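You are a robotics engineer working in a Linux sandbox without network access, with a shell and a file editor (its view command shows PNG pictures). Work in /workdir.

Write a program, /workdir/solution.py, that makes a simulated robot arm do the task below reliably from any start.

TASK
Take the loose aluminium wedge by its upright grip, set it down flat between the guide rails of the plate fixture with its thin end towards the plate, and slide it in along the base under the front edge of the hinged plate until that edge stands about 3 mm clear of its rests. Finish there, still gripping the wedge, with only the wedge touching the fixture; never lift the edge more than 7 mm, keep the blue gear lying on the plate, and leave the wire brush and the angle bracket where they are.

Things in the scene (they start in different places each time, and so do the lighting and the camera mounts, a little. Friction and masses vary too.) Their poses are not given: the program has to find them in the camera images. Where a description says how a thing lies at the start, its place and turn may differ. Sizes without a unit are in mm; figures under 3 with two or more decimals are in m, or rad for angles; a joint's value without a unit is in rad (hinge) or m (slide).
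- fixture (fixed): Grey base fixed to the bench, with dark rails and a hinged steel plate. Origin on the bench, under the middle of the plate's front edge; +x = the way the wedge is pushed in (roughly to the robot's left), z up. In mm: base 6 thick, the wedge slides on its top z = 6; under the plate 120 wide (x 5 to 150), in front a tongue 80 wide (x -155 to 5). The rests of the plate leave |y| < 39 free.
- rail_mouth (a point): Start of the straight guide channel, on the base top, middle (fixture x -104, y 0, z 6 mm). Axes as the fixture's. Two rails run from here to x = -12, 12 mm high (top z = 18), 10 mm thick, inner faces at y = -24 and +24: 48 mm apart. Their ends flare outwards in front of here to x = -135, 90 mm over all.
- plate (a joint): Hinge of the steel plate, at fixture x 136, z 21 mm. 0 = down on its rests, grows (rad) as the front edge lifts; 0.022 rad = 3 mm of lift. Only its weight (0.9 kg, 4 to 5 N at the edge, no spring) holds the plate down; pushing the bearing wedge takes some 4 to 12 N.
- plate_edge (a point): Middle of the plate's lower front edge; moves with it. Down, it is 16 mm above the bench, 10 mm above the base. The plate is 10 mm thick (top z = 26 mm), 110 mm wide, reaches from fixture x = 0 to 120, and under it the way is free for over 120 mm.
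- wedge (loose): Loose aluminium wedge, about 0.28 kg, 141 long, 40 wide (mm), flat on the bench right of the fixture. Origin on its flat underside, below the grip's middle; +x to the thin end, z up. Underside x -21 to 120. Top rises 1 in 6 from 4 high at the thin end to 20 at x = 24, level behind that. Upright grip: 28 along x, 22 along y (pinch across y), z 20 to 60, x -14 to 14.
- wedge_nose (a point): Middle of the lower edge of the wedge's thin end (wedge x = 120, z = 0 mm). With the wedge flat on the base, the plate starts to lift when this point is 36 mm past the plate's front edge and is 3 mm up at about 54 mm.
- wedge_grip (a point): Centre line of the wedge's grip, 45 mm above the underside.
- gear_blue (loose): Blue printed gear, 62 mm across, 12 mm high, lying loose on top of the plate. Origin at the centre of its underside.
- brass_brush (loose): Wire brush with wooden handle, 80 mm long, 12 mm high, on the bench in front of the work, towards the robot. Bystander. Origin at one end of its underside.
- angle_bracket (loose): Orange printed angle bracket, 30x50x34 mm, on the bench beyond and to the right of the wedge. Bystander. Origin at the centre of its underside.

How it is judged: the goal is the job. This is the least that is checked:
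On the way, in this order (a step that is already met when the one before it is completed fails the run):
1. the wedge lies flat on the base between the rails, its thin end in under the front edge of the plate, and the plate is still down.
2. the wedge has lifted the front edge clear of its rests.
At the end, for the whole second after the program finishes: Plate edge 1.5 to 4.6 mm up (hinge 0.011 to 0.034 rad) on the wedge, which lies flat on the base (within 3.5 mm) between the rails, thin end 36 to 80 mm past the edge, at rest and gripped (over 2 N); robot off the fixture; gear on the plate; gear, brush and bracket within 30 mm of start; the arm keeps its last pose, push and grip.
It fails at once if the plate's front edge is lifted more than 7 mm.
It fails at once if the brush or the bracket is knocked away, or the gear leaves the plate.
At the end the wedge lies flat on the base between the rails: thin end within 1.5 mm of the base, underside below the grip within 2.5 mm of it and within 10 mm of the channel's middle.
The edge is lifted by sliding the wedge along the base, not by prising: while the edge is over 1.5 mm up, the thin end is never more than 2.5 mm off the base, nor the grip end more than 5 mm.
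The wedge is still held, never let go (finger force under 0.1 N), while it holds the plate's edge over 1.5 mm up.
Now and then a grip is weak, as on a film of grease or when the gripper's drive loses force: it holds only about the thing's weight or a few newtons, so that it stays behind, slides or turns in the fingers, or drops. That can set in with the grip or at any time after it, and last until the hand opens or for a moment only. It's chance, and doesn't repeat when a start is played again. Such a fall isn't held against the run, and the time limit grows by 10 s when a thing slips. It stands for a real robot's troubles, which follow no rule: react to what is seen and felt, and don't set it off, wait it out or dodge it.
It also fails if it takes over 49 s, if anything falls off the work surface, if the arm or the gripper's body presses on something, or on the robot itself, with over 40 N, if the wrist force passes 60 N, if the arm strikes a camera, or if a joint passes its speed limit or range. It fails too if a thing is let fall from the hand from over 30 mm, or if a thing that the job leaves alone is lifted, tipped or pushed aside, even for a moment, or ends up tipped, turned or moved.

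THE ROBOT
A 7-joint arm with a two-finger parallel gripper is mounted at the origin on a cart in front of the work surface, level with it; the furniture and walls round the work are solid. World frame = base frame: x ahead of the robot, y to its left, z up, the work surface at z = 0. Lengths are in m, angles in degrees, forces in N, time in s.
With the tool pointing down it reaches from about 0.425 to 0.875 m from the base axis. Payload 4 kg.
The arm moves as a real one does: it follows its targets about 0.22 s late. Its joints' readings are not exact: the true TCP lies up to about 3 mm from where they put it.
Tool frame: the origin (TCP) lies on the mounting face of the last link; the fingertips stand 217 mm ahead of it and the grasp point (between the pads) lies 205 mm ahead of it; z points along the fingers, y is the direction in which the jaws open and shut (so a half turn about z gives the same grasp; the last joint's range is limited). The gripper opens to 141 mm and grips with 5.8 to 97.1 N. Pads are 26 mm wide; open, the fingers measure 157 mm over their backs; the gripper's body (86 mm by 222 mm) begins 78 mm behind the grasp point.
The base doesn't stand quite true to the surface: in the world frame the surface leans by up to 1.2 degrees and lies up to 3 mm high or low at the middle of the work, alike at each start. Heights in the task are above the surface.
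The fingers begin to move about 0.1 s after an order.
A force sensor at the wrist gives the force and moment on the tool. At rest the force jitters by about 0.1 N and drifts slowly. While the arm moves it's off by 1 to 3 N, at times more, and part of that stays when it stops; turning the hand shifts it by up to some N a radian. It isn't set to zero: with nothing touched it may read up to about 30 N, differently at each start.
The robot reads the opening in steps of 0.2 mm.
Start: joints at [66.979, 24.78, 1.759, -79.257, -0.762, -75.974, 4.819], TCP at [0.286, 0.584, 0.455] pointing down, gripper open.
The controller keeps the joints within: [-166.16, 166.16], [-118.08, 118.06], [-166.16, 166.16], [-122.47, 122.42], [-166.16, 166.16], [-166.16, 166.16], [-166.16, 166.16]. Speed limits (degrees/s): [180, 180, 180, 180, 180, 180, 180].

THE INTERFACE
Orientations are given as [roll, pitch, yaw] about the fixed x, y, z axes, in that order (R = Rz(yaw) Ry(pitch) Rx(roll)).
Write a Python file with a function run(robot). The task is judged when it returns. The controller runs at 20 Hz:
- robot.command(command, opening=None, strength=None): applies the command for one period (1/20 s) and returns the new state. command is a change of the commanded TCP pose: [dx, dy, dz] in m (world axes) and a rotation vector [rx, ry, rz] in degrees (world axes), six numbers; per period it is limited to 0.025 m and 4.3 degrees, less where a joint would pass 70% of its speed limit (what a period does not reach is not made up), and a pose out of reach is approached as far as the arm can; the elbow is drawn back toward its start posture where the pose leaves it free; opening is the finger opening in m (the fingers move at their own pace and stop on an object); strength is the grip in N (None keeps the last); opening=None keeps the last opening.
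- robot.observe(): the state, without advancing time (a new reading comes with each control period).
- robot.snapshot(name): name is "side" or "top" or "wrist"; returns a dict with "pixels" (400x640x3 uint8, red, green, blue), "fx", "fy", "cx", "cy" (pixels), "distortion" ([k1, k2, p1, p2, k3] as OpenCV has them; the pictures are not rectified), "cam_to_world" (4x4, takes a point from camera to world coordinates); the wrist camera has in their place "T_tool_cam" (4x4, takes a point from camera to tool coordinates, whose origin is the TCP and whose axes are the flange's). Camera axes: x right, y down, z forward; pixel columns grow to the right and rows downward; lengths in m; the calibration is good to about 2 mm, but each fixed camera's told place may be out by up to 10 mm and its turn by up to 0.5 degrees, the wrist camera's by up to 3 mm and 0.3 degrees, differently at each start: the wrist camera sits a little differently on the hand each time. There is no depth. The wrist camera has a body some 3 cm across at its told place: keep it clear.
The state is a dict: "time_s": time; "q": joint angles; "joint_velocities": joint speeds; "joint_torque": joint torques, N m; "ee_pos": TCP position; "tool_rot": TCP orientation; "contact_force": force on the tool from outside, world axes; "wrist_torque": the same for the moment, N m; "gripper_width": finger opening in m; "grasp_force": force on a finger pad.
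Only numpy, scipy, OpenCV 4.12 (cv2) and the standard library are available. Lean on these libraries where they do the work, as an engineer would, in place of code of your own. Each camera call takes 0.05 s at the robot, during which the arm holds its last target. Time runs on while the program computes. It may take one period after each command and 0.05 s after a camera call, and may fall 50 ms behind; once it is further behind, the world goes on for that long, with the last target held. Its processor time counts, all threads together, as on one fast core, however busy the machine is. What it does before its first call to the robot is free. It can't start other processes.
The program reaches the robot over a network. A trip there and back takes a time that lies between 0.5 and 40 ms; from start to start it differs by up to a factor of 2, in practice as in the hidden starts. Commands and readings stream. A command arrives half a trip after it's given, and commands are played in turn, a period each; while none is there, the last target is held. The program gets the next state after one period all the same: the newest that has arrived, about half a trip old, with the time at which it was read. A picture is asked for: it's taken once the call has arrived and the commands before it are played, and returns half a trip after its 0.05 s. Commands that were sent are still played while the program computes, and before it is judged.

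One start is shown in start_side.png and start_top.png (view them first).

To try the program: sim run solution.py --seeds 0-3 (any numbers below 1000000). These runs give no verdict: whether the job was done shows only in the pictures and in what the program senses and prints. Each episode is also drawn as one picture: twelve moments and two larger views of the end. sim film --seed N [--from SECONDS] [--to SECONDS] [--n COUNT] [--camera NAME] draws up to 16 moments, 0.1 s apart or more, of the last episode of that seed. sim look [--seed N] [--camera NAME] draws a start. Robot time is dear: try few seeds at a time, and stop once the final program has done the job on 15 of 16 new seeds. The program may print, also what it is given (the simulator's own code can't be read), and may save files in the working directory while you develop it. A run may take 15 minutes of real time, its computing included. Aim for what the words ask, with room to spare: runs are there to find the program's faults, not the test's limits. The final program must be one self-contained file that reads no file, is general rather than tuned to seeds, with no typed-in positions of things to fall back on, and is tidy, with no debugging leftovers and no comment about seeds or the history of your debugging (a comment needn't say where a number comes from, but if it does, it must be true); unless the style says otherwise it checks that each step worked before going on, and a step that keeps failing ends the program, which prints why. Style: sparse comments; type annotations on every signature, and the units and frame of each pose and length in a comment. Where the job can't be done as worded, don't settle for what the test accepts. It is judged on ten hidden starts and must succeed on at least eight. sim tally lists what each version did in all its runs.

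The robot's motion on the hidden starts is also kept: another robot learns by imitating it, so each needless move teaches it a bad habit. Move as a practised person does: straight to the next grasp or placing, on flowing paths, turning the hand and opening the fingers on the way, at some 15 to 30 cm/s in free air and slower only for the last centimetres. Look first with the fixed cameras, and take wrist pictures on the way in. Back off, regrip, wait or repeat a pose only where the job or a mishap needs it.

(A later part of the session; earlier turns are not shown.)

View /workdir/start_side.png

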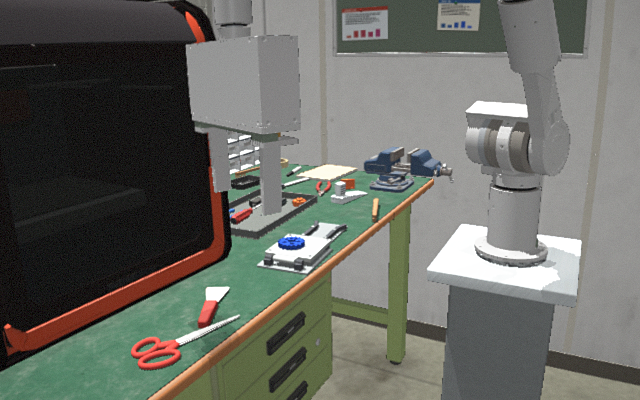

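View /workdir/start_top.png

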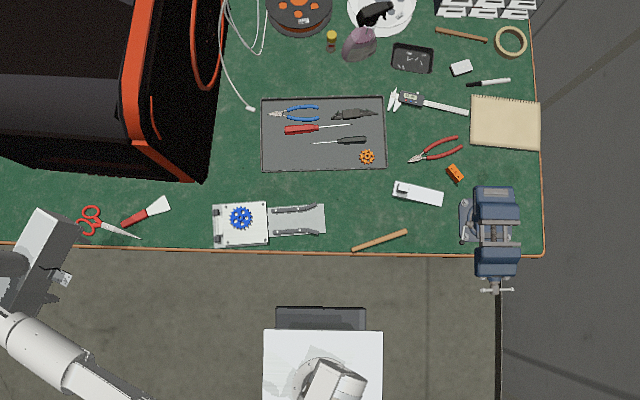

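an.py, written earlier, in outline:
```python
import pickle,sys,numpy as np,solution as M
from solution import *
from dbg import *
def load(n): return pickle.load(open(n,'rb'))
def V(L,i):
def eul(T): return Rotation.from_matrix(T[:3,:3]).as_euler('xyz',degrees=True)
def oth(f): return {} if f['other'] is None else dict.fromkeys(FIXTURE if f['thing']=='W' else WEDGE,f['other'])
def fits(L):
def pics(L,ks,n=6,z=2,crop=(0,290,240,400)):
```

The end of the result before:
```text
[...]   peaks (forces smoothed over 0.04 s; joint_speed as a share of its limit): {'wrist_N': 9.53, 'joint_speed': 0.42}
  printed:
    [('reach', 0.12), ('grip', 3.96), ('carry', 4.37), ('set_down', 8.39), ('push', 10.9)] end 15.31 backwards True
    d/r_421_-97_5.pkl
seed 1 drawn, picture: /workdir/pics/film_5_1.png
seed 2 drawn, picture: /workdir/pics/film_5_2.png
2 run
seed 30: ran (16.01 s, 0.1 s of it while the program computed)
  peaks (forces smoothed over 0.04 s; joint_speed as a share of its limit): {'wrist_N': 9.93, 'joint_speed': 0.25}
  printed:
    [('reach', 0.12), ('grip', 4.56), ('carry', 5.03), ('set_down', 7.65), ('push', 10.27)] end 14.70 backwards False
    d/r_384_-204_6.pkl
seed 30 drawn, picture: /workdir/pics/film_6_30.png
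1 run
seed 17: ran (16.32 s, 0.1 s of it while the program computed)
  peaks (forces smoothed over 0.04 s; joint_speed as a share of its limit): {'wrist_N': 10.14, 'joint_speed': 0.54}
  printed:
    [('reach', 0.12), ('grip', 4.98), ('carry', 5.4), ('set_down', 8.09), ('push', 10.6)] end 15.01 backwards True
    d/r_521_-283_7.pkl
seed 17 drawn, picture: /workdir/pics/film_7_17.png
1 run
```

```bash
cd /workdir; cat >> an.py <<'E'
def summary(L):
    S=L['steps'];P=[s for s in S if s['phase']=='push'];D=[s for s in S if s['phase'] in('set_down','lower')]
    def en(s,c=False): return carry_points(inv(s['fix'])@(from_coords(s['target']) if c else state_pose(s['s']))@s['held'],np.array([HEEL,NOSE]))*1e3
    A=np.array([en(s) for s in S if s['phase'] in ('carry','set_down','lower')]);m=(A[:,:,2].min(1)<20)&(A[:,:,2].min(1)>14)&(A[:,1,0]>-30)&(abs(A[:,1,1])<10)
    print('yaw0 %.0f'%np.degrees(heading(L['fits'][1]['pose'])),'entry |y| max',abs(A[m][:,:,1]).max(0) if m.any() else None,'pushstart z',en(P[0])[:,2]-6,'end z',en(P[-1])[:,2]-6,'cmd',en(P[-1],1)[:,2]-6,'nose',en(P[-1])[1,:2],'max|y|',abs(np.array([en(s) for s in P])[:,:,1]).max(0),'q4 %.1f q7 %.0f'%(min(s['s']['q'][3] for s in S),max(abs(s['s']['q'][6]) for s in S)))
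E
python3 -c "
from an import *
for n in ('452_-285_4','421_-97_5','384_-204_6','521_-283_7'): summary(load('d/r_%s.pkl'%n))
L=load('d/r_452_-285_4.pkl');fits(L);steps(L,8.0,16,3);pics(L,[5,6,7,8,9,10,14,18,22,23,24,25,26,27,28,29,30,31,32,33,34,35,40,41],n=8,z=2,crop=(30,280,260,380))"
```

View /workdir/v.png

```text
yaw0 40 entry |y| max [0.26 0.22] pushstart z [4.28 4.90] end z [4.41 4.60] cmd [3.77 3.89] nose [53.27 -0.76] max|y| [1.26 1.66] q4 -111.4 q7 99
yaw0 74 entry |y| max [0.84 0.66] pushstart z [3.72 3.85] end z [4.26 4.80] cmd [3.79 4.29] nose [53.60 -0.43] max|y| [1.07 1.56] q4 -119.1 q7 98
yaw0 35 entry |y| max [2.60 1.84] pushstart z [3.20 2.39] end z [3.01 2.30] cmd [2.51 1.69] nose [53.63  0.51] max|y| [1.62 2.07] q4 -119.5 q7 90
yaw0 149 entry |y| max [1.16 0.94] pushstart z [4.00 3.43] end z [3.75 3.92] cmd [3.22 3.72] nose [52.06 -0.32] max|y| [1.31 0.67] q4 -117.0 q7 84
0 v0 0.06 F find_fixtur [451.88 263.40   0.03] [-0.57 -0.42 98.50] d [ 3.36 -0.47 -0.00] [ 0.00  0.00 -1.50] 0.81 0.81 200
1 v0 0.06 W find_wedge  [ 452.43 -285.57    0.02] [ 0.06 -0.70 39.57] d [ 1.90 -0.58  0.00] [-0.00 -0.00 -2.43] 0.73 0.74 51
2 v1 0.12 W find_wedge  [ 444.63 -291.74    1.96] [ 0.06 -0.70 39.62] d [-9.91  0.26  2.05] [0.00 0.00 0.06] 0.40 0.00 41
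3 v0 0.06 W find_wedge  [ 528.06 -221.09    1.25] [  -0.04    0.71 -138.35] d [-2.30  0.87 -0.00] [ 0.00  0.00 -0.35] 0.88 0.99 50
4 v1 0.12 W find_wedge  [ 526.18 -227.22    1.56] [  -0.04    0.71 -138.35] d [5.48 3.32 0.38] [ 0.00 -0.00  0.00] 0.68 0.00 38
5 v2 2.24 F see_fixture [454.35 251.71   1.93] [-0.57 -0.40 99.76] d [-11.89  -2.71   1.99] [0.00 0.00 1.26] 0.77 0.80 449
6 v3 3.60 W see_wedge   [ 533.70 -231.26    1.36] [  -0.03    0.70 -137.49] d [ 2.55 11.34  0.15] [ 0.00 -0.00  0.86] 0.75 0.88 48
7 v4 3.96 W see_wedge   [ 533.65 -231.28    2.17] [  -0.03    0.70 -137.46] d [ 0.04 -0.01  0.81] [ 0.00 -0.00  0.03] 0.99 0.99 84
8 v5 4.32 W see_wedge   [ 533.94 -231.71    2.34] [  -0.03    0.70 -137.48] d [0.07 0.51 0.17] [-0.00 -0.00 -0.02] 0.98 0.99 87
9 v6 5.17 W see_wedge   [ 533.99 -231.86    1.88] [  -0.03    0.69 -137.42] d [ 0.07  0.14 -0.45] [-0.00 -0.01  0.06] 0.99 0.95 62
10 v7 5.63 W see_grip    [ 531.88 -230.79   10.67] [  -0.13    0.65 -137.39] d [-0.02  0.00 -0.01] [ 0.00 -0.00  0.00] 0.99 0.95 63
11 v7 5.63 W see_grip    [ 531.66 -230.98    9.15] [  -0.13    0.68 -137.39] d [ 0.32 -0.00 -1.52] [-0.00  0.03  0.00] 0.99 0.96 65
12 v8 6.04 W see_grip    [ 533.93 -229.20   47.50] [   0.16    0.84 -139.40] d [-0.03  0.00 -0.01] [ 0.00 -0.00  0.00] 0.99 0.95 63
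13 v8 6.04 W see_grip    [ 533.71 -229.40   45.98] [   0.17    0.87 -139.40] d [ 0.32  0.01 -1.53] [0.00 0.03 0.00] 0.99 0.96 65
14 v9 6.45 W see_grip    [ 527.61 -179.97   50.62] [  -0.01    0.81 -157.08] d [-0.04  0.01 -0.01] [ 0.00 -0.01 -0.00] 0.98 0.98 64
15 v9 6.45 W see_grip    [ 527.56 -180.00   50.80] [  -0.01    0.55 -157.08] d [-0.19  0.02  0.17] [ 0.00 -0.27 -0.00] 0.98 1.00 63
16 v10 6.86 W see_grip    [ 515.72 -102.53   50.83] [ -0.33   0.68 175.63] d [ 0.02  0.01 -0.00] [ 0.00 -0.02  0.00] 0.94 0.93 62
17 v10 6.86 W see_grip    [ 515.51 -102.54   51.61] [ -0.33  -0.03 175.63] d [-0.32  0.03  0.78] [ 0.00 -0.73  0.00] 0.95 0.99 63
18 v11 7.27 W see_grip    [503.20 -19.90  50.82] [ -0.67   0.38 146.87] d [-0.00  0.02 -0.01] [ 0.00 -0.01 -0.00] 0.84 0.89 62
19 v11 7.27 W see_grip    [503.00 -19.80  50.85] [ -0.67  -0.05 146.87] d [-0.11  0.05  0.02] [ 0.00 -0.44 -0.00] 0.91 0.94 63
20 v12 7.72 W see_grip    [488.33  73.88  52.67] [ -1.05  -0.27 114.96] d [-0.01  0.03 -0.01] [ 0.00 -0.02 -0.00] 0.92 0.92 62
21 v12 7.72 W see_grip    [488.23  73.98  53.16] [ -1.05  -0.78 114.97] d [-0.26  0.06  0.48] [ 0.00 -0.53 -0.00] 0.94 0.97 63
22 v13 8.18 W see_grip    [480.25 114.99  46.13] [ -0.86  -0.53 100.41] d [-0.05  0.02 -0.02] [ 0.00 -0.01 -0.00] 0.95 0.93 45
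23 v13 8.18 W see_grip    [480.17 115.28  46.21] [ -0.86  -1.14 100.42] d [-0.22  0.04  0.05] [ 0.00 -0.63 -0.00] 0.96 1.00 45
24 v13 8.18 F see_fixture [455.79 254.23   1.08] [-0.58 -0.40 99.95] d [ 2.24 -2.14 -0.89] [-0.00 -0.00  0.19] 0.45 0.74 61
25 v14 8.64 W see_grip    [479.08 118.28  20.24] [-0.53 -0.42 99.99] d [-0.05  0.02 -0.02] [ 0.00 -0.01 -0.00] 0.97 0.96 62
26 v14 8.64 W see_grip    [479.03 118.45  19.97] [-0.53 -0.73 99.99] d [-0.12  0.04 -0.29] [ 0.00 -0.33 -0.00] 0.98 0.99 62
27 v14 8.64 F see_fixture [455.91 254.33   0.68] [-0.58 -0.41 99.97] d [ 0.07 -0.16 -0.41] [-0.00 -0.00  0.02] 0.62 0.28 101
28 v15 10.95 W see_grip    [479.75 118.87  10.47] [ -0.57  -0.68 100.08] d [ 0.01  0.03 -0.00] [ 0.00 -0.02 -0.00] 0.95 0.93 60
29 v15 10.95 W see_grip    [479.67 119.12  10.80] [ -0.57  -1.34 100.09] d [-0.22  0.06  0.32] [ 0.00 -0.68 -0.00] 0.97 0.99 62
30 v16 11.41 W see_grip    [479.93 118.92  10.47] [ -0.59  -0.63 100.00] d [ 0.01  0.03 -0.01] [ 0.00 -0.02 -0.00] 0.95 0.92 60
31 v16 11.41 W see_grip    [479.84 119.17  10.91] [ -0.58  -1.37 100.01] d [-0.28  0.07  0.43] [ 0.00 -0.76 -0.00] 0.97 0.98 62
32 v16 11.41 F push        [455.93 254.16   0.62] [-0.58 -0.41 99.96] d [-0.10 -0.13 -0.47] [-0.00 -0.00  0.01] 0.63 0.17 145
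33 v17 11.87 W see_grip    [478.92 128.07  10.56] [-0.66 -0.60 99.94] d [-0.02  0.02 -0.01] [ 0.00 -0.01 -0.00] 0.93 0.91 44
34 v17 11.87 W see_grip    [478.82 128.48  10.70] [-0.66 -1.41 99.95] d [-0.22  0.04  0.12] [ 0.00 -0.82 -0.00] 0.94 0.99 45
35 v17 11.87 F push        [455.98 253.93   0.95] [-0.58 -0.41 99.94] d [-0.33 -0.12 -0.14] [ 0.00 -0.01 -0.01] 0.50 0.47 158
36 v18 12.32 W see_grip    [474.73 146.04  10.63] [ -0.62  -0.59 100.05] d [-0.02  0.02 -0.01] [ 0.00 -0.01 -0.00] 0.96 0.91 44
37 v18 12.32 W see_grip    [474.64 146.40  10.95] [ -0.62  -1.38 100.05] d [-0.26  0.04  0.31] [ 0.00 -0.81 -0.00] 0.97 0.99 45
38 v18 12.32 F push        [456.02 253.61   1.11] [ -0.58  -0.41 100.01] d [-0.65 -0.20  0.02] [-0.00 -0.00  0.05] 0.52 0.84 148
39 v19 12.78 W see_grip    [471.22 164.68  10.77] [ -0.64  -0.56 100.03] d [-0.02  0.00 -0.01] [ 0.00 -0.01  0.00] 0.68 0.91 44
40 v19 12.78 W see_grip    [471.21 164.49  14.08] [ -0.64  -1.67 100.04] d [-1.03  0.01  3.30] [ 0.00 -1.12 -0.00] 0.76 0.99 47
41 v19 12.78 F push        [456.46 253.27   1.01] [-0.58 -0.41 99.92] d [-1.06 -0.45 -0.07] [ 0.00 -0.00 -0.03] 0.65 0.85 196
42 v20 13.24 W see_grip    [467.76 180.88  10.88] [ -0.51  -0.57 100.09] d [-0.04  0.02 -0.01] [ 0.00 -0.01 -0.00] 0.81 0.92 45
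43 v20 13.24 W see_grip    [467.75 180.72  13.76] [ -0.50  -1.60 100.10] d [-0.96  0.03  2.86] [ 0.00 -1.04 -0.00] 0.68 0.99 47
44 v20 13.24 F push        [456.92 253.16   0.92] [-0.57 -0.41 99.78] d [-1.26 -0.65 -0.17] [-0.00 -0.00 -0.18] 0.73 0.85 204
45 v21 13.70 W see_grip    [466.69 188.43  10.95] [ -0.48  -0.80 100.21] d [-0.06  0.02 -0.02] [ 0.00 -0.01 -0.00] 0.81 0.95 45
46 v21 13.70 W see_grip    [466.68 188.25  13.10] [ -0.48  -1.51 100.21] d [-0.76  0.05  2.13] [ 0.00 -0.72 -0.00] 0.87 0.99 47
47 v21 13.70 F push        [456.79 253.11   1.00] [-0.58 -0.41 99.86] d [-1.28 -0.64 -0.09] [-0.00 -0.00 -0.09] 0.74 0.85 222
48 v22 14.16 W see_grip    [466.98 189.53  11.17] [ -0.48  -0.77 100.11] d [-0.06  0.02 -0.02] [ 0.00 -0.01 -0.00] 0.74 0.94 45
49 v22 14.16 W see_grip    [466.97 189.19  14.33] [ -0.48  -1.64 100.11] d [-1.02  0.06  3.14] [ 0.00 -0.88 -0.00] 0.79 1.00 47
50 v22 14.16 F push        [457.03 253.10   1.03] [-0.57 -0.41 99.76] d [-1.33 -0.73 -0.06] [ 0.00 -0.00 -0.19] 0.73 0.85 233
8.03 carry nose [-20.05   4.29  48.34] heel [-0.21 47.76] cmd [-15.85  36.35] 36.35 F [ 1.16  4.86 -5.24] M [-1.08  0.18 -0.06] 60.0 21.7
8.23 carry nose [-19.39  -1.55  40.31] heel [-1.87 40.12] cmd [-17.38  25.44] 25.44 F [ 0.28  3.82 -5.45] M [-0.95  0.03 -0.06] 60.0 21.7
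8.38 carry nose [-18.72   1.93  30.67] heel [ 1.90 30.58] cmd [-16.37  18.51] 18.51 F [-0.81  5.00 -4.88] M [-1.08 -0.14 -0.05] 60.0 21.7
8.53 carry nose [-17.96   0.60  22.43] heel [ 0.55 22.43] cmd [-16.11  15.44] 15.44 F [-0.62  4.27 -5.47] M [-1.04 -0.10 -0.06] 60.0 21.7
8.74 set_d nose [-16.97   0.08  16.81] heel [-0.02 16.60] cmd [-16.00  14.60] 14.60 F [-0.04 -0.16  0.01] M [ 0.04 -0.05  0.01] 60.0 21.7
8.89 set_d nose [-17.16  -0.08  15.37] heel [-0.26 15.27] cmd [-16.00  13.40] 13.40 F [-0.14  0.20  0.27] M [-0.04 -0.00 -0.01] 60.0 21.7
9.04 set_d nose [-17.36   0.06  13.79] heel [-0.18 13.81] cmd [-16.00  12.20] 12.20 F [-0.10 -0.04 -0.17] M [ 0.02 -0.02  0.00] 60.0 21.7
9.19 set_d nose [-17.51   0.24  12.23] heel [-0.03 12.32] cmd [-16.00  11.00] 11.00 F [-0.13 -0.12  0.34] M [ 0.03 -0.03  0.00] 60.0 21.7
9.34 set_d nose [-17.63   0.34  10.81] heel [ 0.06 10.95] cmd [-16.00   9.80] 9.80 F [-0.15  0.15  2.01] M [-0.01 -0.18 -0.00] 60.0 21.7
9.49 set_d nose [-17.77   0.29  10.27] heel [-0.61 10.34] cmd [-16.00  10.39] 10.40 F [0.01 0.37 7.29] M [ 0.15 -0.66  0.05] 60.0 21.7
9.64 set_d nose [-17.74   0.23  10.43] heel [-0.41 10.48] cmd [-16.00  10.57] 10.32 F [-0.48  0.45  5.21] M [ 0.10 -0.56  0.07] 60.0 21.7
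9.79 set_d nose [-17.68   0.24  10.59] heel [-0.22 10.47] cmd [-16.00  10.66] 10.24 F [-0.42  0.48  4.17] M [ 0.06 -0.43  0.06] 60.0 21.7
9.94 set_d nose [-17.66   0.24  10.70] heel [-0.13 10.39] cmd [-16.00  10.69] 10.14 F [-0.28  0.61  3.17] M [ 0.02 -0.30  0.05] 60.0 21.7
10.09 set_d nose [-17.56   0.07  10.83] heel [-0.24 10.38] cmd [-16.00  10.66] 10.04 F [-0.27  0.28  2.55] M [ 0.06 -0.25  0.04] 60.0 21.7
10.24 set_d nose [-17.47  -0.03  10.90] heel [-0.35 10.35] cmd [-16.00  10.58] 9.95 F [-0.33  0.23  2.33] M [ 0.04 -0.23  0.04] 60.0 21.7
10.39 set_d nose [-17.43  -0.06  10.92] heel [-0.36 10.31] cmd [-16.00  10.50] 9.85 F [-0.34  0.29  2.26] M [ 0.05 -0.21  0.02] 60.0 21.7
10.54 set_d nose [-17.40  -0.06  10.91] heel [-0.37 10.27] cmd [-16.00  10.42] 9.76 F [-0.31  0.39  2.82] M [ 0.06 -0.20  0.03] 60.0 21.7
10.69 set_d nose [-17.40  -0.09  10.94] heel [-0.40 10.29] cmd [-16.00  10.33] 9.69 F [-0.27  0.53  3.63] M [ 0.09 -0.19  0.03] 60.0 21.7
10.84 set_d nose [-17.41  -0.11  10.94] heel [-0.41 10.29] cmd [-16.00  10.25] 9.65 F [-0.24  0.76  4.68] M [ 0.12 -0.20  0.04] 60.0 21.7
11.05 push nose [-17.42  -0.09  10.87] heel [-0.39 10.26] cmd [-15.94  10.20] 9.65 F [-0.16  1.04  6.12] M [ 0.17 -0.21  0.04] 60.0 21.7
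11.20 push nose [-17.44  -0.11  10.82] heel [-0.41 10.27] cmd [-15.06  10.17] 9.69 F [-0.45  1.17  7.02] M [ 0.20 -0.27  0.05] 60.0 21.7
11.35 push nose [-17.42  -0.40  10.78] heel [-0.53 10.28] cmd [-12.42  10.17] 9.73 F [-0.36  1.00  7.42] M [ 0.23 -0.27  0.08] 60.0 21.7
11.56 push nose [-17.31  -1.25  10.73] heel [-0.71 10.32] cmd [-7.71 10.21] 9.77 F [-1.51  0.89  7.50] M [ 0.20 -0.45  0.08] 60.0 21.7
11.71 push nose [-12.91  -1.53  10.72] heel [-1.22 10.34] cmd [-1.30 10.32] 9.76 F [-1.97  0.05  7.09] M [ 0.12 -0.51  0.03] 60.0 21.7
11.92 push nose [-3.47 -0.81 10.81] heel [-0.97 10.30] cmd [ 5.84 10.41] 9.78 F [-1.29 -0.19  9.16] M [ 0.20 -0.25  0.02] 60.0 21.7
12.07 push nose [ 1.63 -0.47 10.78] heel [-0.69 10.28] cmd [13.02 10.48] 9.87 F [-2.06 -0.29  9.58] M [ 0.22 -0.36  0.02] 60.0 21.7
12.22 push nose [ 7.74 -0.08 10.73] heel [-0.30 10.27] cmd [20.20 10.53] 9.99 F [-2.07 -0.41 11.74] M [ 0.27 -0.34  0.03] 60.0 21.7
12.43 push nose [16.53  0.50 10.61] heel [ 0.23 10.27] cmd [27.38 10.68] 10.15 F [-2.23  0.14 13.25] M [ 0.21 -0.44  0.02] 60.0 21.7
12.57 push nose [21.91  0.45 10.59] heel [ 0.25 10.28] cmd [34.56 10.84] 10.33 F [-2.24 -0.07 12.46] M [ 0.24 -0.42  0.03] 60.0 21.7
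12.72 push nose [28.81  0.30 10.64] heel [ 0.13 10.28] cmd [41.57 10.96] 10.50 F [-2.58  0.18 11.65] M [ 0.14 -0.50  0.02] 60.0 21.7
12.93 push nose [35.14  0.60 10.18] heel [ 0.43 10.45] cmd [47.50 11.09] 10.58 F [-4.89 -0.88  7.80] M [ 0.37 -0.89  0.00] 60.0 21.7
13.08 push nose [41.32  0.88 10.40] heel [ 0.89 10.36] cmd [51.53 11.41] 10.48 F [-3.27 -0.15  5.28] M [ 0.18 -0.47  0.00] 60.0 21.7
13.29 push nose [48.39  1.22 10.79] heel [ 0.34 10.27] cmd [53.51 11.44] 10.43 F [-3.41 -0.30  4.91] M [ 0.29 -0.24  0.03] 60.0 21.7
13.44 push nose [50.78  0.88 10.97] heel [ 0.29 10.22] cmd [53.99 11.40] 10.42 F [-3.84  0.33  4.37] M [ 0.13 -0.21  0.01] 60.0 21.7
13.59 push nose [52.90  0.97 11.15] heel [ 0.41 10.21] cmd [54.00 11.27] 10.41 F [-3.44 -0.14  1.84] M [ 0.13 -0.10 -0.01] 60.0 21.7
13.80 push nose [54.47  0.79 11.39] heel [ 0.51 10.20] cmd [54.00 11.06] 10.30 F [-2.74  0.01 -0.96] M [0.15 0.14 0.02] 60.0 21.7
13.95 push nose [54.63  0.70 11.37] heel [ 0.42 10.23] cmd [54.00 10.71] 10.19 F [-1.25  1.03 -3.19] M [0.08 0.18 0.05] 60.0 21.7
14.10 push nose [54.49  0.40 11.32] heel [ 0.04 10.42] cmd [54.00 10.36] 10.01 F [-0.11  1.16 -3.67] M [0.05 0.21 0.07] 60.0 21.7
14.31 push nose [53.72 -0.87 11.33] heel [-1.19 10.76] cmd [54.00 10.01] 9.83 F [-0.04  0.67 -3.56] M [0.10 0.16 0.04] 60.0 21.7
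14.46 push nose [53.56 -0.89 11.08] heel [-1.22 10.69] cmd [54.00  9.89] 9.77 F [ 0.09  0.56 -2.34] M [0.08 0.03 0.02] 60.0 21.7
14.61 push nose [53.51 -0.89 10.95] heel [-1.25 10.67] cmd [54.00  9.89] 9.77 F [ 0.24  0.22 -1.21] M [ 0.10 -0.09 -0.00] 60.0 21.7
14.76 push nose [53.48 -0.91 10.85] heel [-1.19 10.61] cmd [54.00  9.89] 9.77 F [ 0.40 -0.25 -0.56] M [ 0.14 -0.16  0.00] 60.0 21.7
14.91 push nose [53.39 -0.93 10.73] heel [-0.89 10.53] cmd [54.00  9.89] 9.77 F [ 0.41 -0.14  0.40] M [ 0.12 -0.25 -0.02] 60.0 21.7
15.06 push nose [53.30 -0.95 10.66] heel [-0.73 10.47] cmd [54.00  9.89] 9.77 F [ 0.38 -0.36  0.96] M [ 0.15 -0.31 -0.04] 60.0 21.7
15.21 push nose [53.27 -0.87 10.62] heel [-0.85 10.43] cmd [54.00  9.89] 9.77 F [ 0.32 -0.18  1.66] M [ 0.12 -0.39 -0.08] 60.0 21.7
15.36 push nose [53.27 -0.76 10.60] heel [-1.01 10.41] cmd [54.00  9.89] 9.77 F [ 0.36 -0.38  2.43] M [ 0.18 -0.40 -0.09] 60.0 21.7
```

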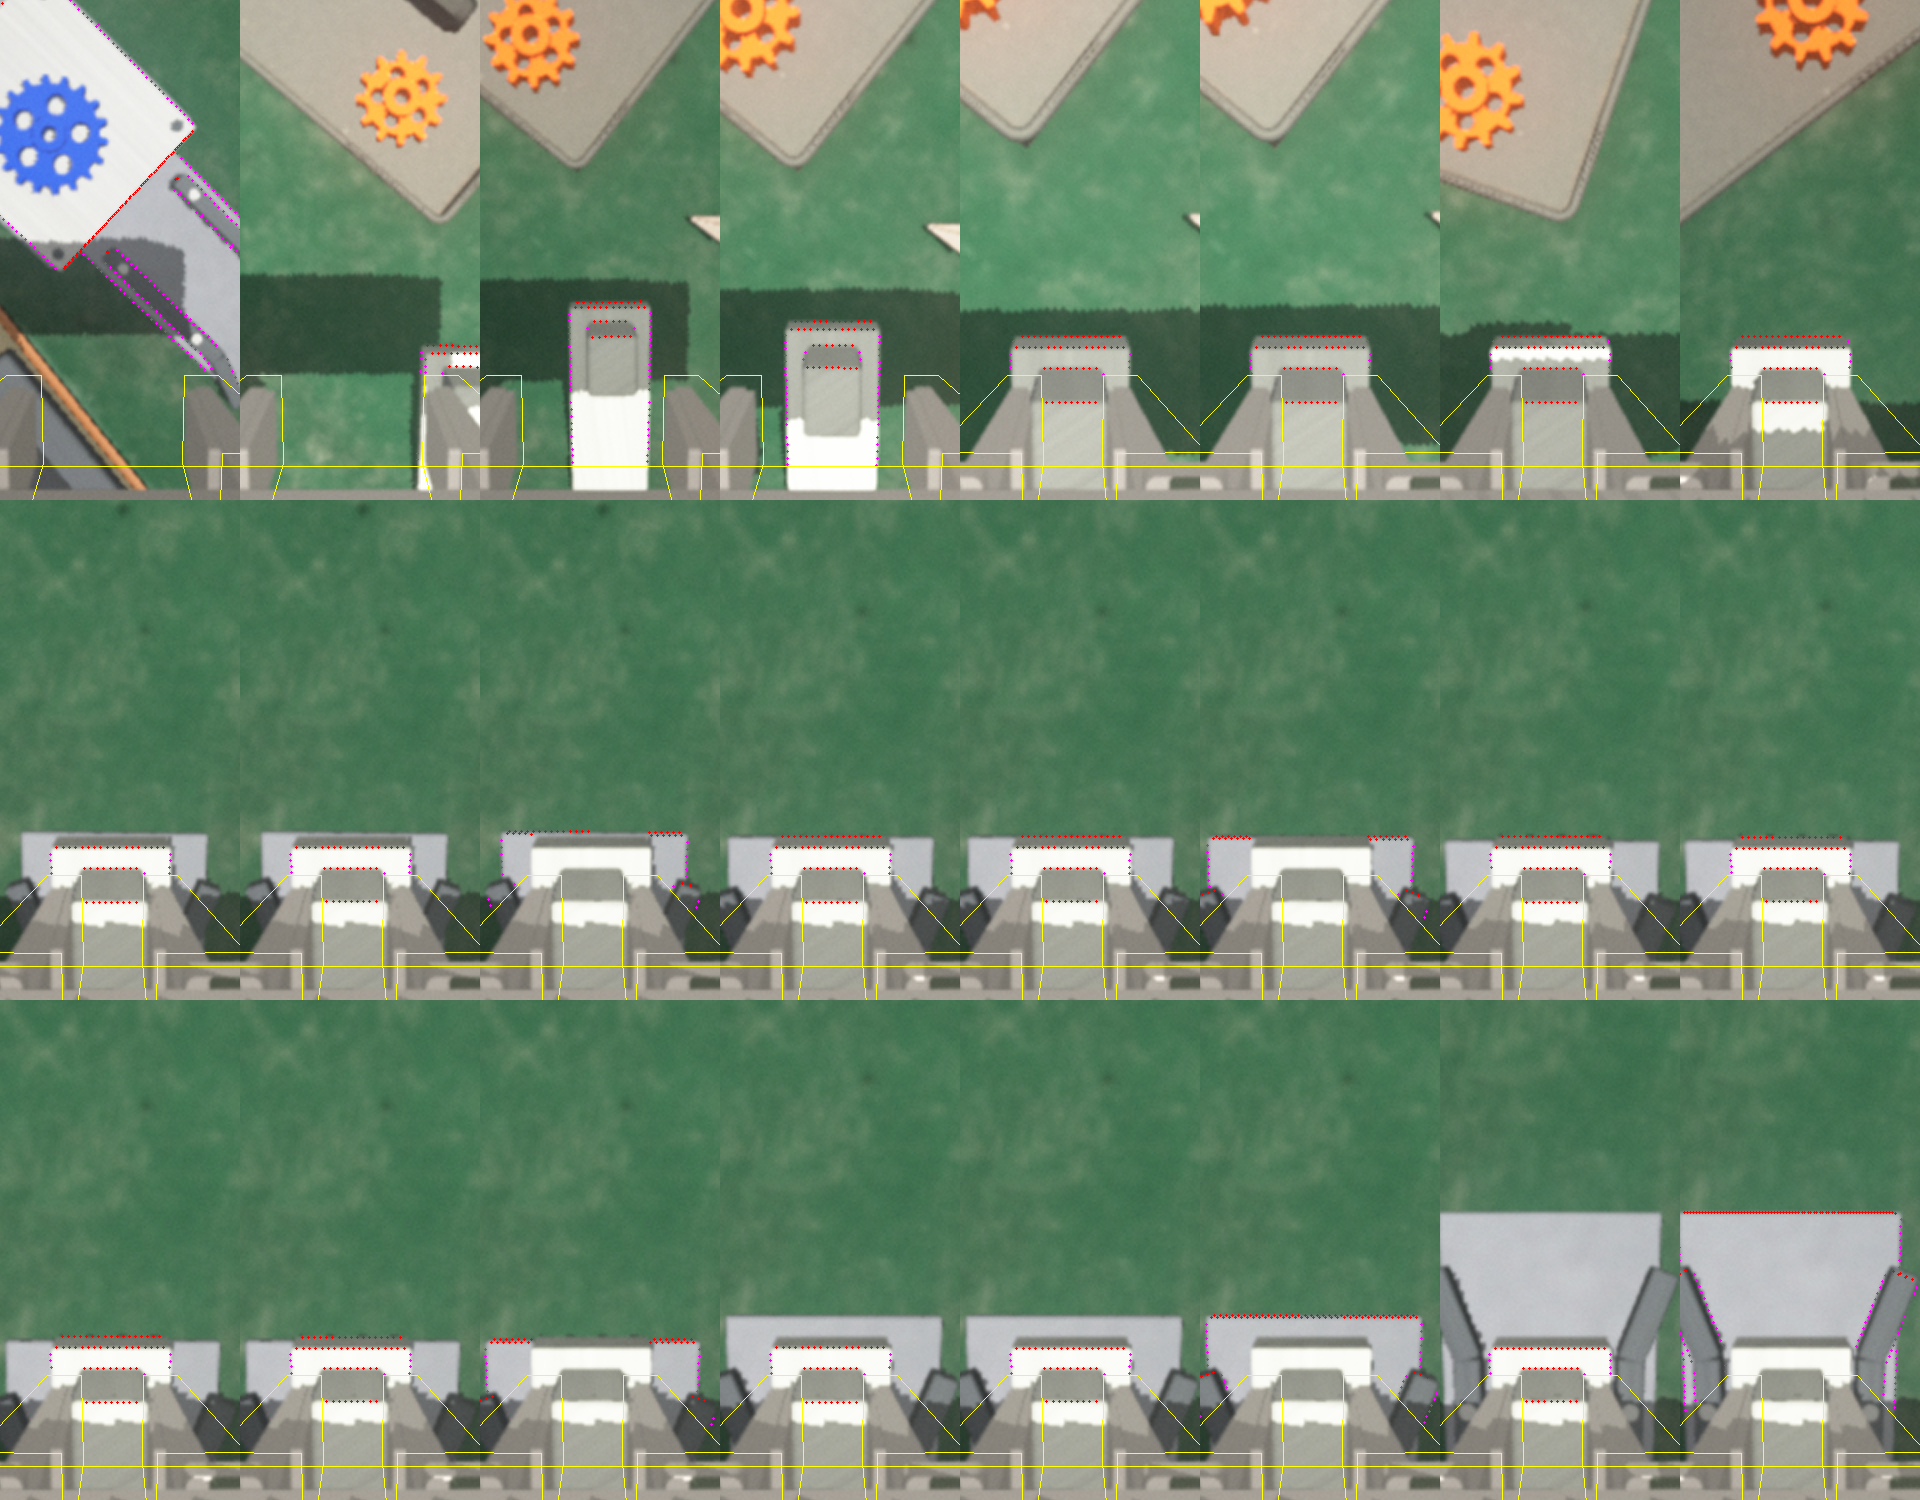

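```bash
cd /workdir; sim tally; python3 -c "
from an import *
for n in ('421_-97_5','384_-204_6','521_-283_7'):
  L=load('d/r_%s.pkl'%n);G=[f for f in L['fits'] if f['by']=='see_grip']
  print(n,'stay',np.array([f['c'] for f in G[::2]]),'\n move',np.array([f['c'] for f in G[1::2]]))
  print([(f['thing'],round(f['l'],2),round(f['c'],2),f['n']) for f in L['fits'] if f['by'] in('see_wedge','see_fixture')])
L=load('d/r_384_-204_6.pkl');steps(L,6.6,8.8,2);pics(L,[6,7,8,9,10,12,14,16,19,22,24,-2],n=6,z=2,crop=(0,290,240,400))"
```

View /workdir/v.png

```text
version 1, probe.py: 1 runs, on seeds 0; peak wrist force 0 N, highest fall 0 mm, largest shift of a thing to be left alone 0 mm
version 2, probe.py: 1 runs, on seeds 7; peak wrist force 3 N, highest fall 0 mm, largest shift of a thing to be left alone 0 mm
version 3, dev.py: 1 runs, on seeds 7; peak wrist force 16 N, highest fall 0 mm, largest shift of a thing to be left alone 2 mm
version 4, dev.py: 4 runs, on seeds 1-2,17,30; peak wrist force 10 N, highest fall 0 mm, largest shift of a thing to be left alone 2 mm
The program as it stands hasn't run.
421_-97_5 stay [0.71 0.71 0.81 0.91 0.92 0.79 0.86 0.93 0.94 0.91 0.90 0.88 0.89 0.86 0.82 0.89 0.95] 
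 move [0.75 0.74 0.84 0.93 0.92 0.81 0.89 0.95 0.95 0.95 0.95 0.95 0.95 0.92 0.94 0.94 0.95]
[('F', 0.87, 0.72, 420), ('W', 0.99, 0.65, 52), ('W', 0.98, 0.67, 82), ('W', 0.99, 0.68, 91), ('W', 0.82, 0.69, 66), ('F', 0.47, 0.73, 52), ('F', 0.59, 0.25, 95)]
384_-204_6 stay [0.97 0.98 0.90 0.85 0.84 0.84 0.97 0.96 0.92 0.99 0.98 0.98 0.99 0.99] 
 move [0.98 0.98 0.97 0.93 0.98 0.96 0.99 0.99 0.97 0.99 0.99 1.00 1.00 0.99]
[('F', 0.89, 0.28, 533), ('W', 0.74, 0.72, 157), ('W', 0.84, 0.88, 130), ('W', 0.84, 0.85, 151), ('W', 0.81, 0.98, 141), ('F', 0.85, 0.58, 316), ('F', 0.84, 0.89, 379), ('F', 0.88, 0.89, 401)]
521_-283_7 stay [0.84 0.89 0.97 0.95 0.93 0.93 0.89 0.92 0.90 0.89 0.89 0.86 0.88 0.89] 
 move [0.89 0.94 0.98 0.97 0.98 0.94 0.97 0.97 0.97 0.98 0.97 0.96 0.96 0.96]
[('F', 0.84, 0.71, 521), ('W', 0.88, 0.96, 126), ('W', 0.97, 0.63, 90), ('W', 0.97, 0.74, 89), ('W', 0.83, 0.82, 61), ('F', 0.51, 0.78, 79), ('F', 0.62, 0.28, 97)]
6.62 carry nose [-75.51 -23.87  46.74] heel [10.65 46.75] cmd [-27.93  44.95] 44.96 F [-3.12 -0.86  2.38] M [ 0.49 -0.85  0.16] 59.7 21.7
6.78 carry nose [-43.84  -3.38  45.84] heel [12.81 45.69] cmd [-21.68  41.69] 41.70 F [-4.26 -1.25  3.40] M [ 0.58 -1.13  0.17] 59.7 21.7
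6.88 carry nose [-32.44   1.34  44.85] heel [10.46 44.77] cmd [-17.64  37.91] 37.91 F [-4.70 -0.59  2.80] M [ 0.42 -1.21  0.20] 59.7 21.7
6.97 carry nose [-24.82   3.62  43.07] heel [ 7.98 42.94] cmd [-16.59  32.99] 32.99 F [-4.13 -0.29  3.31] M [ 0.35 -1.12  0.18] 59.7 21.7
7.08 carry nose [-20.86   3.78  38.77] heel [ 5.54 38.70] cmd [-16.22  26.28] 26.28 F [-3.79 -0.22  3.34] M [ 0.33 -1.03  0.18] 59.7 21.7
7.23 carry nose [-18.72   3.02  31.70] heel [ 1.44 31.92] cmd [-16.13  20.81] 20.82 F [-4.12 -0.32  3.11] M [ 0.34 -1.07  0.18] 59.7 21.7
7.33 carry nose [-17.78   0.68  27.46] heel [-0.86 27.59] cmd [-16.06  17.42] 17.42 F [-4.46 -0.23  3.44] M [ 0.32 -1.14  0.18] 59.7 21.7
7.43 carry nose [-17.34  -1.89  23.27] heel [-3.07 23.35] cmd [-16.03  15.61] 15.61 F [-4.74 -0.93  3.55] M [ 0.49 -1.23  0.17] 59.7 21.7
7.53 carry nose [-17.32  -1.84  19.60] heel [-2.60 19.65] cmd [-16.01  15.03] 15.03 F [-4.63 -0.49  2.68] M [ 0.41 -1.18  0.17] 59.7 21.7
7.70 set_d nose [-17.04  -1.05  16.45] heel [-1.47 16.49] cmd [-16.00  14.60] 14.60 F [ 0.05  0.12 -0.21] M [-0.03  0.00  0.00] 59.7 21.7
7.80 set_d nose [-17.15  -0.87  15.78] heel [-1.21 15.81] cmd [-16.00  13.80] 13.80 F [-0.01 -0.43  0.23] M [ 0.10 -0.01 -0.00] 59.7 21.7
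7.90 set_d nose [-17.28  -0.69  15.10] heel [-1.00 15.12] cmd [-16.00  13.00] 13.00 F [0.01 0.06 0.17] M [-0.01  0.01 -0.01] 59.7 21.7
8.00 set_d nose [-17.34  -0.55  14.33] heel [-0.85 14.34] cmd [-16.00  12.20] 12.20 F [0.25 0.11 0.23] M [-0.02  0.08 -0.01] 59.7 21.7
8.10 set_d nose [-17.31  -0.40  13.50] heel [-0.70 13.50] cmd [-16.00  11.40] 11.40 F [0.10 0.00 0.33] M [-0.00  0.03 -0.01] 59.7 21.7
8.20 set_d nose [-17.36  -0.39  12.70] heel [-0.68 12.71] cmd [-16.00  10.60] 10.60 F [-0.12  0.05  0.74] M [ 0.00 -0.03  0.00] 59.7 21.7
8.30 set_d nose [-17.33  -0.35  11.88] heel [-0.65 11.88] cmd [-16.00   9.80] 9.80 F [-0.14  0.03  0.28] M [-0.00 -0.03  0.02] 59.7 21.7
8.40 set_d nose [-17.31  -0.33  11.08] heel [-0.64 11.08] cmd [-16.00   9.00] 9.00 F [-0.03 -0.01  0.20] M [ 0.01  0.00 -0.01] 59.7 21.7
8.50 set_d nose [-17.33  -0.33  10.28] heel [-0.63 10.28] cmd [-16.00   8.20] 8.20 F [ 0.02 -0.13  0.15] M [0.03 0.01 0.00] 59.7 21.7
8.60 set_d nose [-17.30  -0.30   9.46] heel [-0.61  9.46] cmd [-16.00   7.40] 7.40 F [-0.04 -0.09  0.34] M [ 0.03 -0.01  0.01] 59.7 21.7
8.70 set_d nose [-17.32  -0.29   8.93] heel [-0.62  8.93] cmd [-16.00   6.60] 6.60 F [0.11 0.29 5.97] M [-0.07 -0.02  0.00] 59.7 21.7
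8.80 set_d nose [-17.31  -0.20   8.87] heel [-0.54  8.87] cmd [-16.00   8.63] 8.82 F [ 0.43  0.73 12.95] M [-0.22  0.02 -0.00] 59.7 21.7
```

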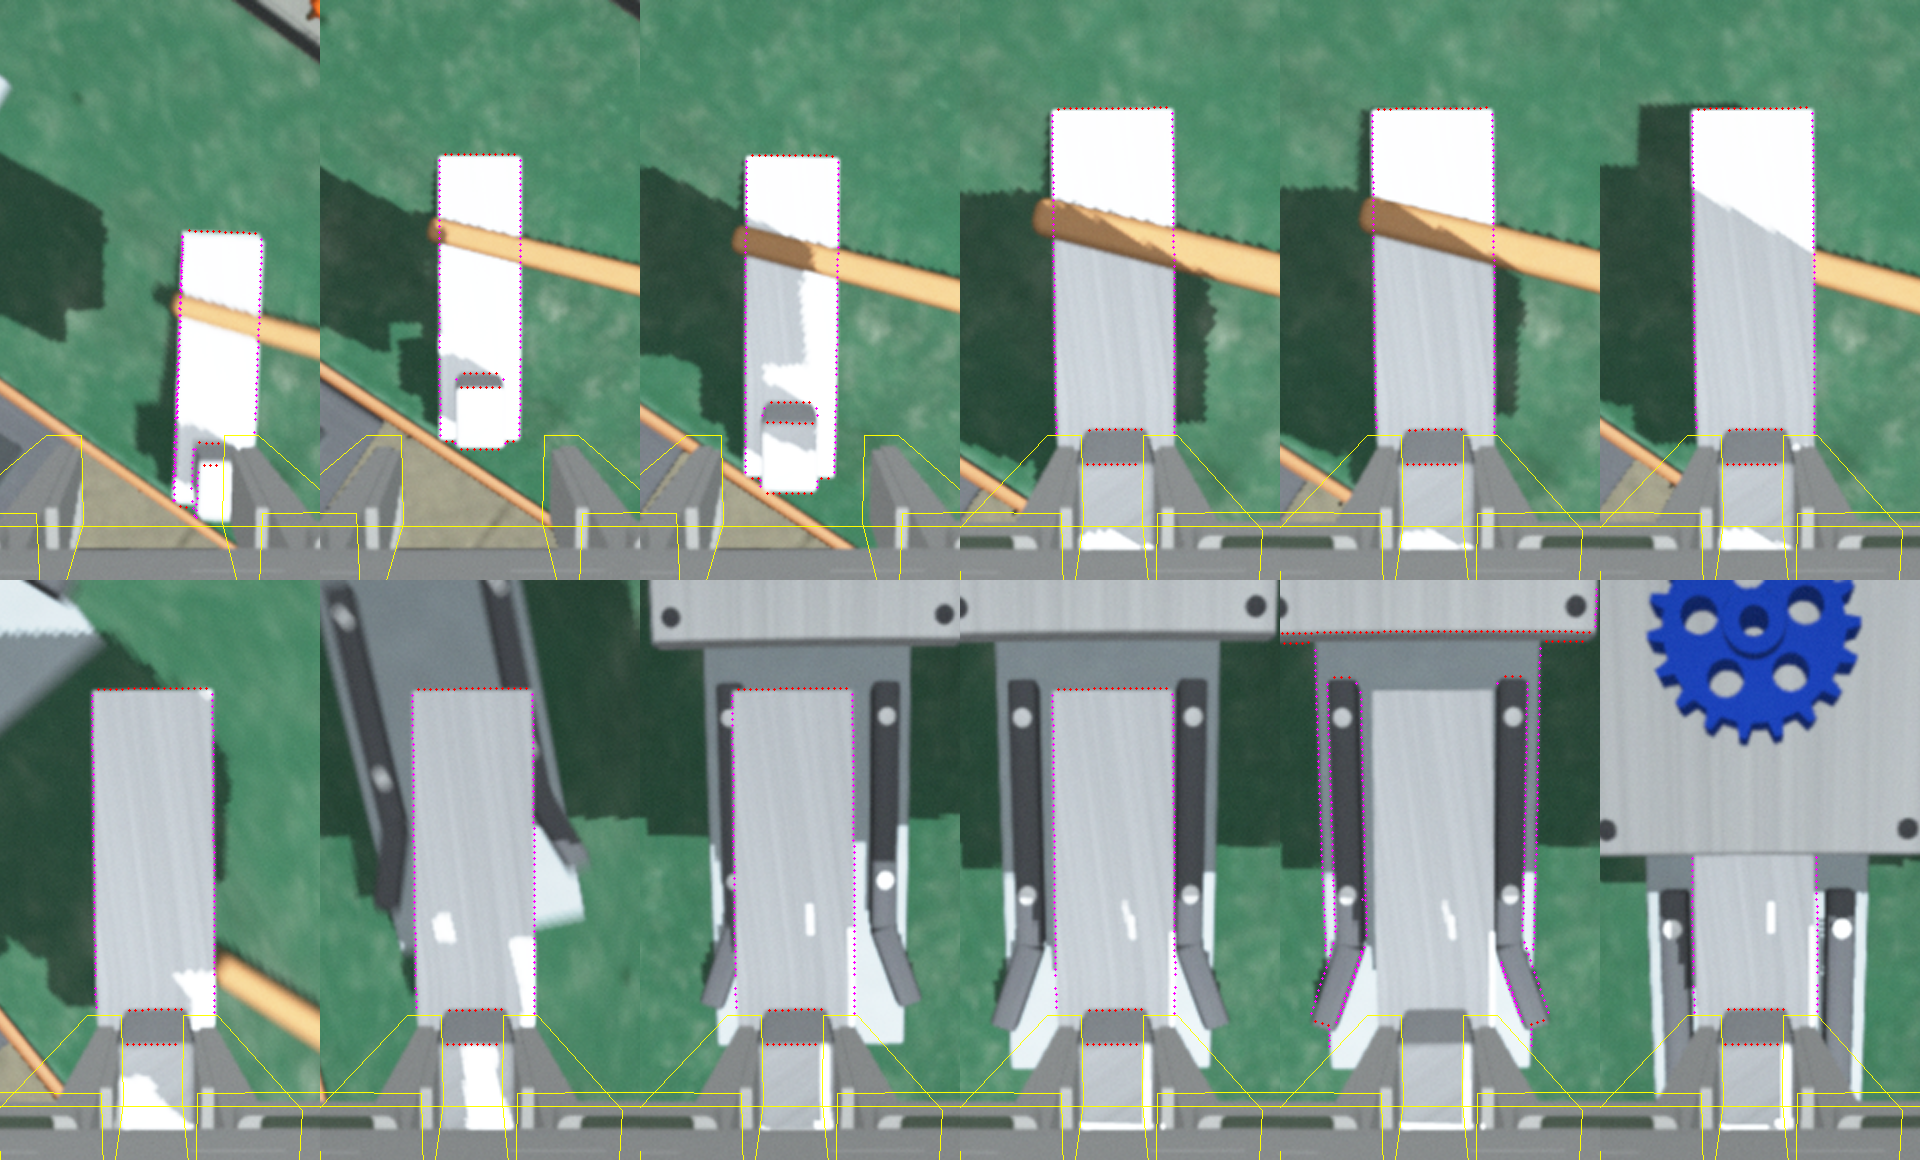

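```bash
cd /workdir; python3 -c "
from an import *
for n,a,b in (('384_-204_6',6.7,7.9),('452_-285_4',7.7,8.9)):
  L=load('d/r_%s.pkl'%n)
  for s in L['steps']:
    st=s['s']
    if a<st['time_s']<b:
      e=carry_points(inv(s['fix'])@state_pose(st)@s['held'],np.array([HEEL,NOSE]));c=carry_points(inv(s['fix'])@from_coords(s['target'])@s['held'],np.array([HEEL,NOSE]))
      print('%.2f'%st['time_s'],e[:,1]*1e3,c[:,1]*1e3,'z %.1f'%(e[0,2]*1e3),st['joint_velocities'])
"
```

```text
6.78 [12.81 -3.38] [6.74 3.43] z 45.7 [  9.89  -1.22  10.72  -1.47  -4.95   1.10 -13.44]
6.83 [11.51 -0.77] [4.18 2.40] z 45.2 [  6.60  -0.13   8.47  -0.90  -3.48   0.90 -10.79]
6.88 [10.46  1.34] [2.59 1.61] z 44.8 [ 4.56 -0.16  7.68  0.10 -2.95 -0.14 -9.84]
6.92 [9.19 2.74] [1.62 1.02] z 44.4 [ 3.19  1.60  7.10  0.19 -1.60  1.64 -8.41]
6.97 [7.98 3.62] [1.01 0.62] z 42.9 [ 1.70  4.22  5.95  0.05 -0.67  3.55 -6.77]
7.03 [6.76 3.91] [0.62 0.37] z 40.9 [ 0.59  5.34  4.58  0.14 -0.05  4.72 -5.29]
7.08 [5.54 3.78] [0.39 0.23] z 38.7 [-0.13  5.95  3.38  0.34 -0.03  5.31 -4.18]
7.18 [2.72 3.99] [0.48 1.34] z 34.1 [-0.09  6.52  1.66 -0.11  0.81  7.03 -2.75]
7.23 [1.44 3.02] [0.31 0.86] z 31.9 [-0.09  5.12  1.18  0.15  1.99  5.89 -1.90]
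7.28 [0.23 1.88] [0.20 0.56] z 29.8 [-0.29  5.68  0.66 -0.08  2.26  6.53 -1.04]
7.33 [-0.86  0.68] [0.13 0.37] z 27.6 [-0.41  5.53  0.38  0.05  2.40  6.52 -0.44]
7.38 [-2.02 -0.64] [0.09 0.24] z 25.5 [-0.35  5.07  0.28 -0.50  2.15  7.21 -0.27]
7.43 [-3.07 -1.89] [0.06 0.16] z 23.3 [-0.35  4.47  0.11 -1.43  2.03  8.16 -0.12]
7.48 [-3.29 -2.36] [0.04 0.11] z 21.4 [-0.33  3.72  0.08 -1.65  1.74  3.72 -0.26]
7.53 [-2.60 -1.84] [0.03 0.07] z 19.6 [-0.26  3.02 -0.04 -1.67  1.36  2.86 -0.11]
7.65 [-1.63 -1.15] [-0.05 -0.03] z 17.1 [-0.17  1.42 -0.01 -0.81  0.71  1.61 -0.02]
7.70 [-1.47 -1.05] [-0.00  0.00] z 16.5 [-0.15  0.83  0.03 -0.52  0.49  1.03 -0.04]
7.75 [-1.31 -0.93] [-0.00  0.00] z 16.1 [-0.22  0.51  0.05 -0.42  0.38  0.84 -0.17]
7.80 [-1.21 -0.87] [-0.00  0.00] z 15.8 [-0.24  0.56 -0.09 -0.38  0.43  0.76 -0.44]
7.85 [-1.07 -0.73] [-0.00  0.00] z 15.5 [-0.31  0.63  0.04 -0.36  0.40  0.83 -0.48]
7.78 [-5.93 17.46] [-0.85  2.81] z 50.8 [21.77  2.83 -6.90  0.47  3.60 -2.72 62.10]
7.83 [-3.95 14.14] [-0.57  1.26] z 50.4 [16.58  2.31 -5.16  0.20  3.47 -2.18 49.11]
7.88 [-2.15 11.42] [-0.39  0.33] z 50.0 [13.56  2.12 -3.81 -0.33  2.80  0.51 40.99]
7.92 [-1.27  8.52] [-0.29 -0.10] z 49.4 [10.02  1.99 -1.47 -0.04  2.29  1.08 34.52]
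7.97 [-0.46  6.36] [-0.24 -0.22] z 48.6 [ 6.61  1.94  0.22 -0.14  1.71  0.58 26.78]
8.03 [-0.21  4.29] [-0.22 -0.21] z 47.8 [ 3.21  2.06  0.01  0.18  1.05  3.01 19.48]
8.07 [-1.19  1.54] [-0.19 -0.18] z 47.0 [-0.02  2.20  1.45 -0.01 -0.02  5.67 12.15]
8.12 [-2.81 -1.12] [-0.14 -0.13] z 45.6 [-1.24  3.09  3.78 -1.78  0.85  9.83  7.69]
8.23 [-1.87 -1.55] [1.44 1.14] z 40.1 [-3.37  4.42  5.76 -4.16  1.67  5.92  1.84]
8.28 [-0.48 -0.35] [0.93 0.74] z 36.8 [-3.39  3.81  4.60 -3.54  0.84  3.47  0.60]
8.33 [1.04 1.06] [0.60 0.48] z 33.9 [-4.01  4.40  5.25 -3.08  1.09  3.14 -0.01]
8.38 [1.90 1.93] [0.39 0.31] z 30.6 [-4.25  4.57  5.86 -2.85  1.29  7.33 -0.75]
8.43 [1.42 1.45] [0.25 0.21] z 27.6 [-4.29  4.17  5.90 -2.17  0.79  7.71 -0.00]
8.48 [0.87 0.90] [0.17 0.14] z 24.8 [-4.21  3.56  5.72 -2.17  0.41  6.78  0.01]
8.53 [0.55 0.60] [0.11 0.10] z 22.4 [-4.00  2.83  5.39 -1.99  0.03  5.57  0.03]
8.58 [0.34 0.42] [0.07 0.07] z 20.4 [-3.72  2.15  4.90 -1.78 -0.02  4.59 -0.02]
8.69 [0.07 0.22] [0.05 0.05] z 17.4 [-2.68  0.68  3.57 -1.14  0.00  2.73 -0.07]
8.74 [-0.02  0.08] [-0.00  0.01] z 16.6 [-2.09  0.23  2.91 -0.84 -0.48  1.81  1.03]
8.79 [-0.12  0.00] [-0.00  0.01] z 16.1 [-1.98 -0.07  2.64 -0.64 -1.54  1.39  1.12]
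8.84 [-0.23 -0.07] [-0.00  0.01] z 15.7 [-2.09  0.05  2.63 -0.69 -1.82  1.40  1.27]
8.89 [-0.26 -0.08] [-0.00  0.01] z 15.3 [-2.11  0.03  2.79 -0.73 -1.69  1.34  1.28]
```

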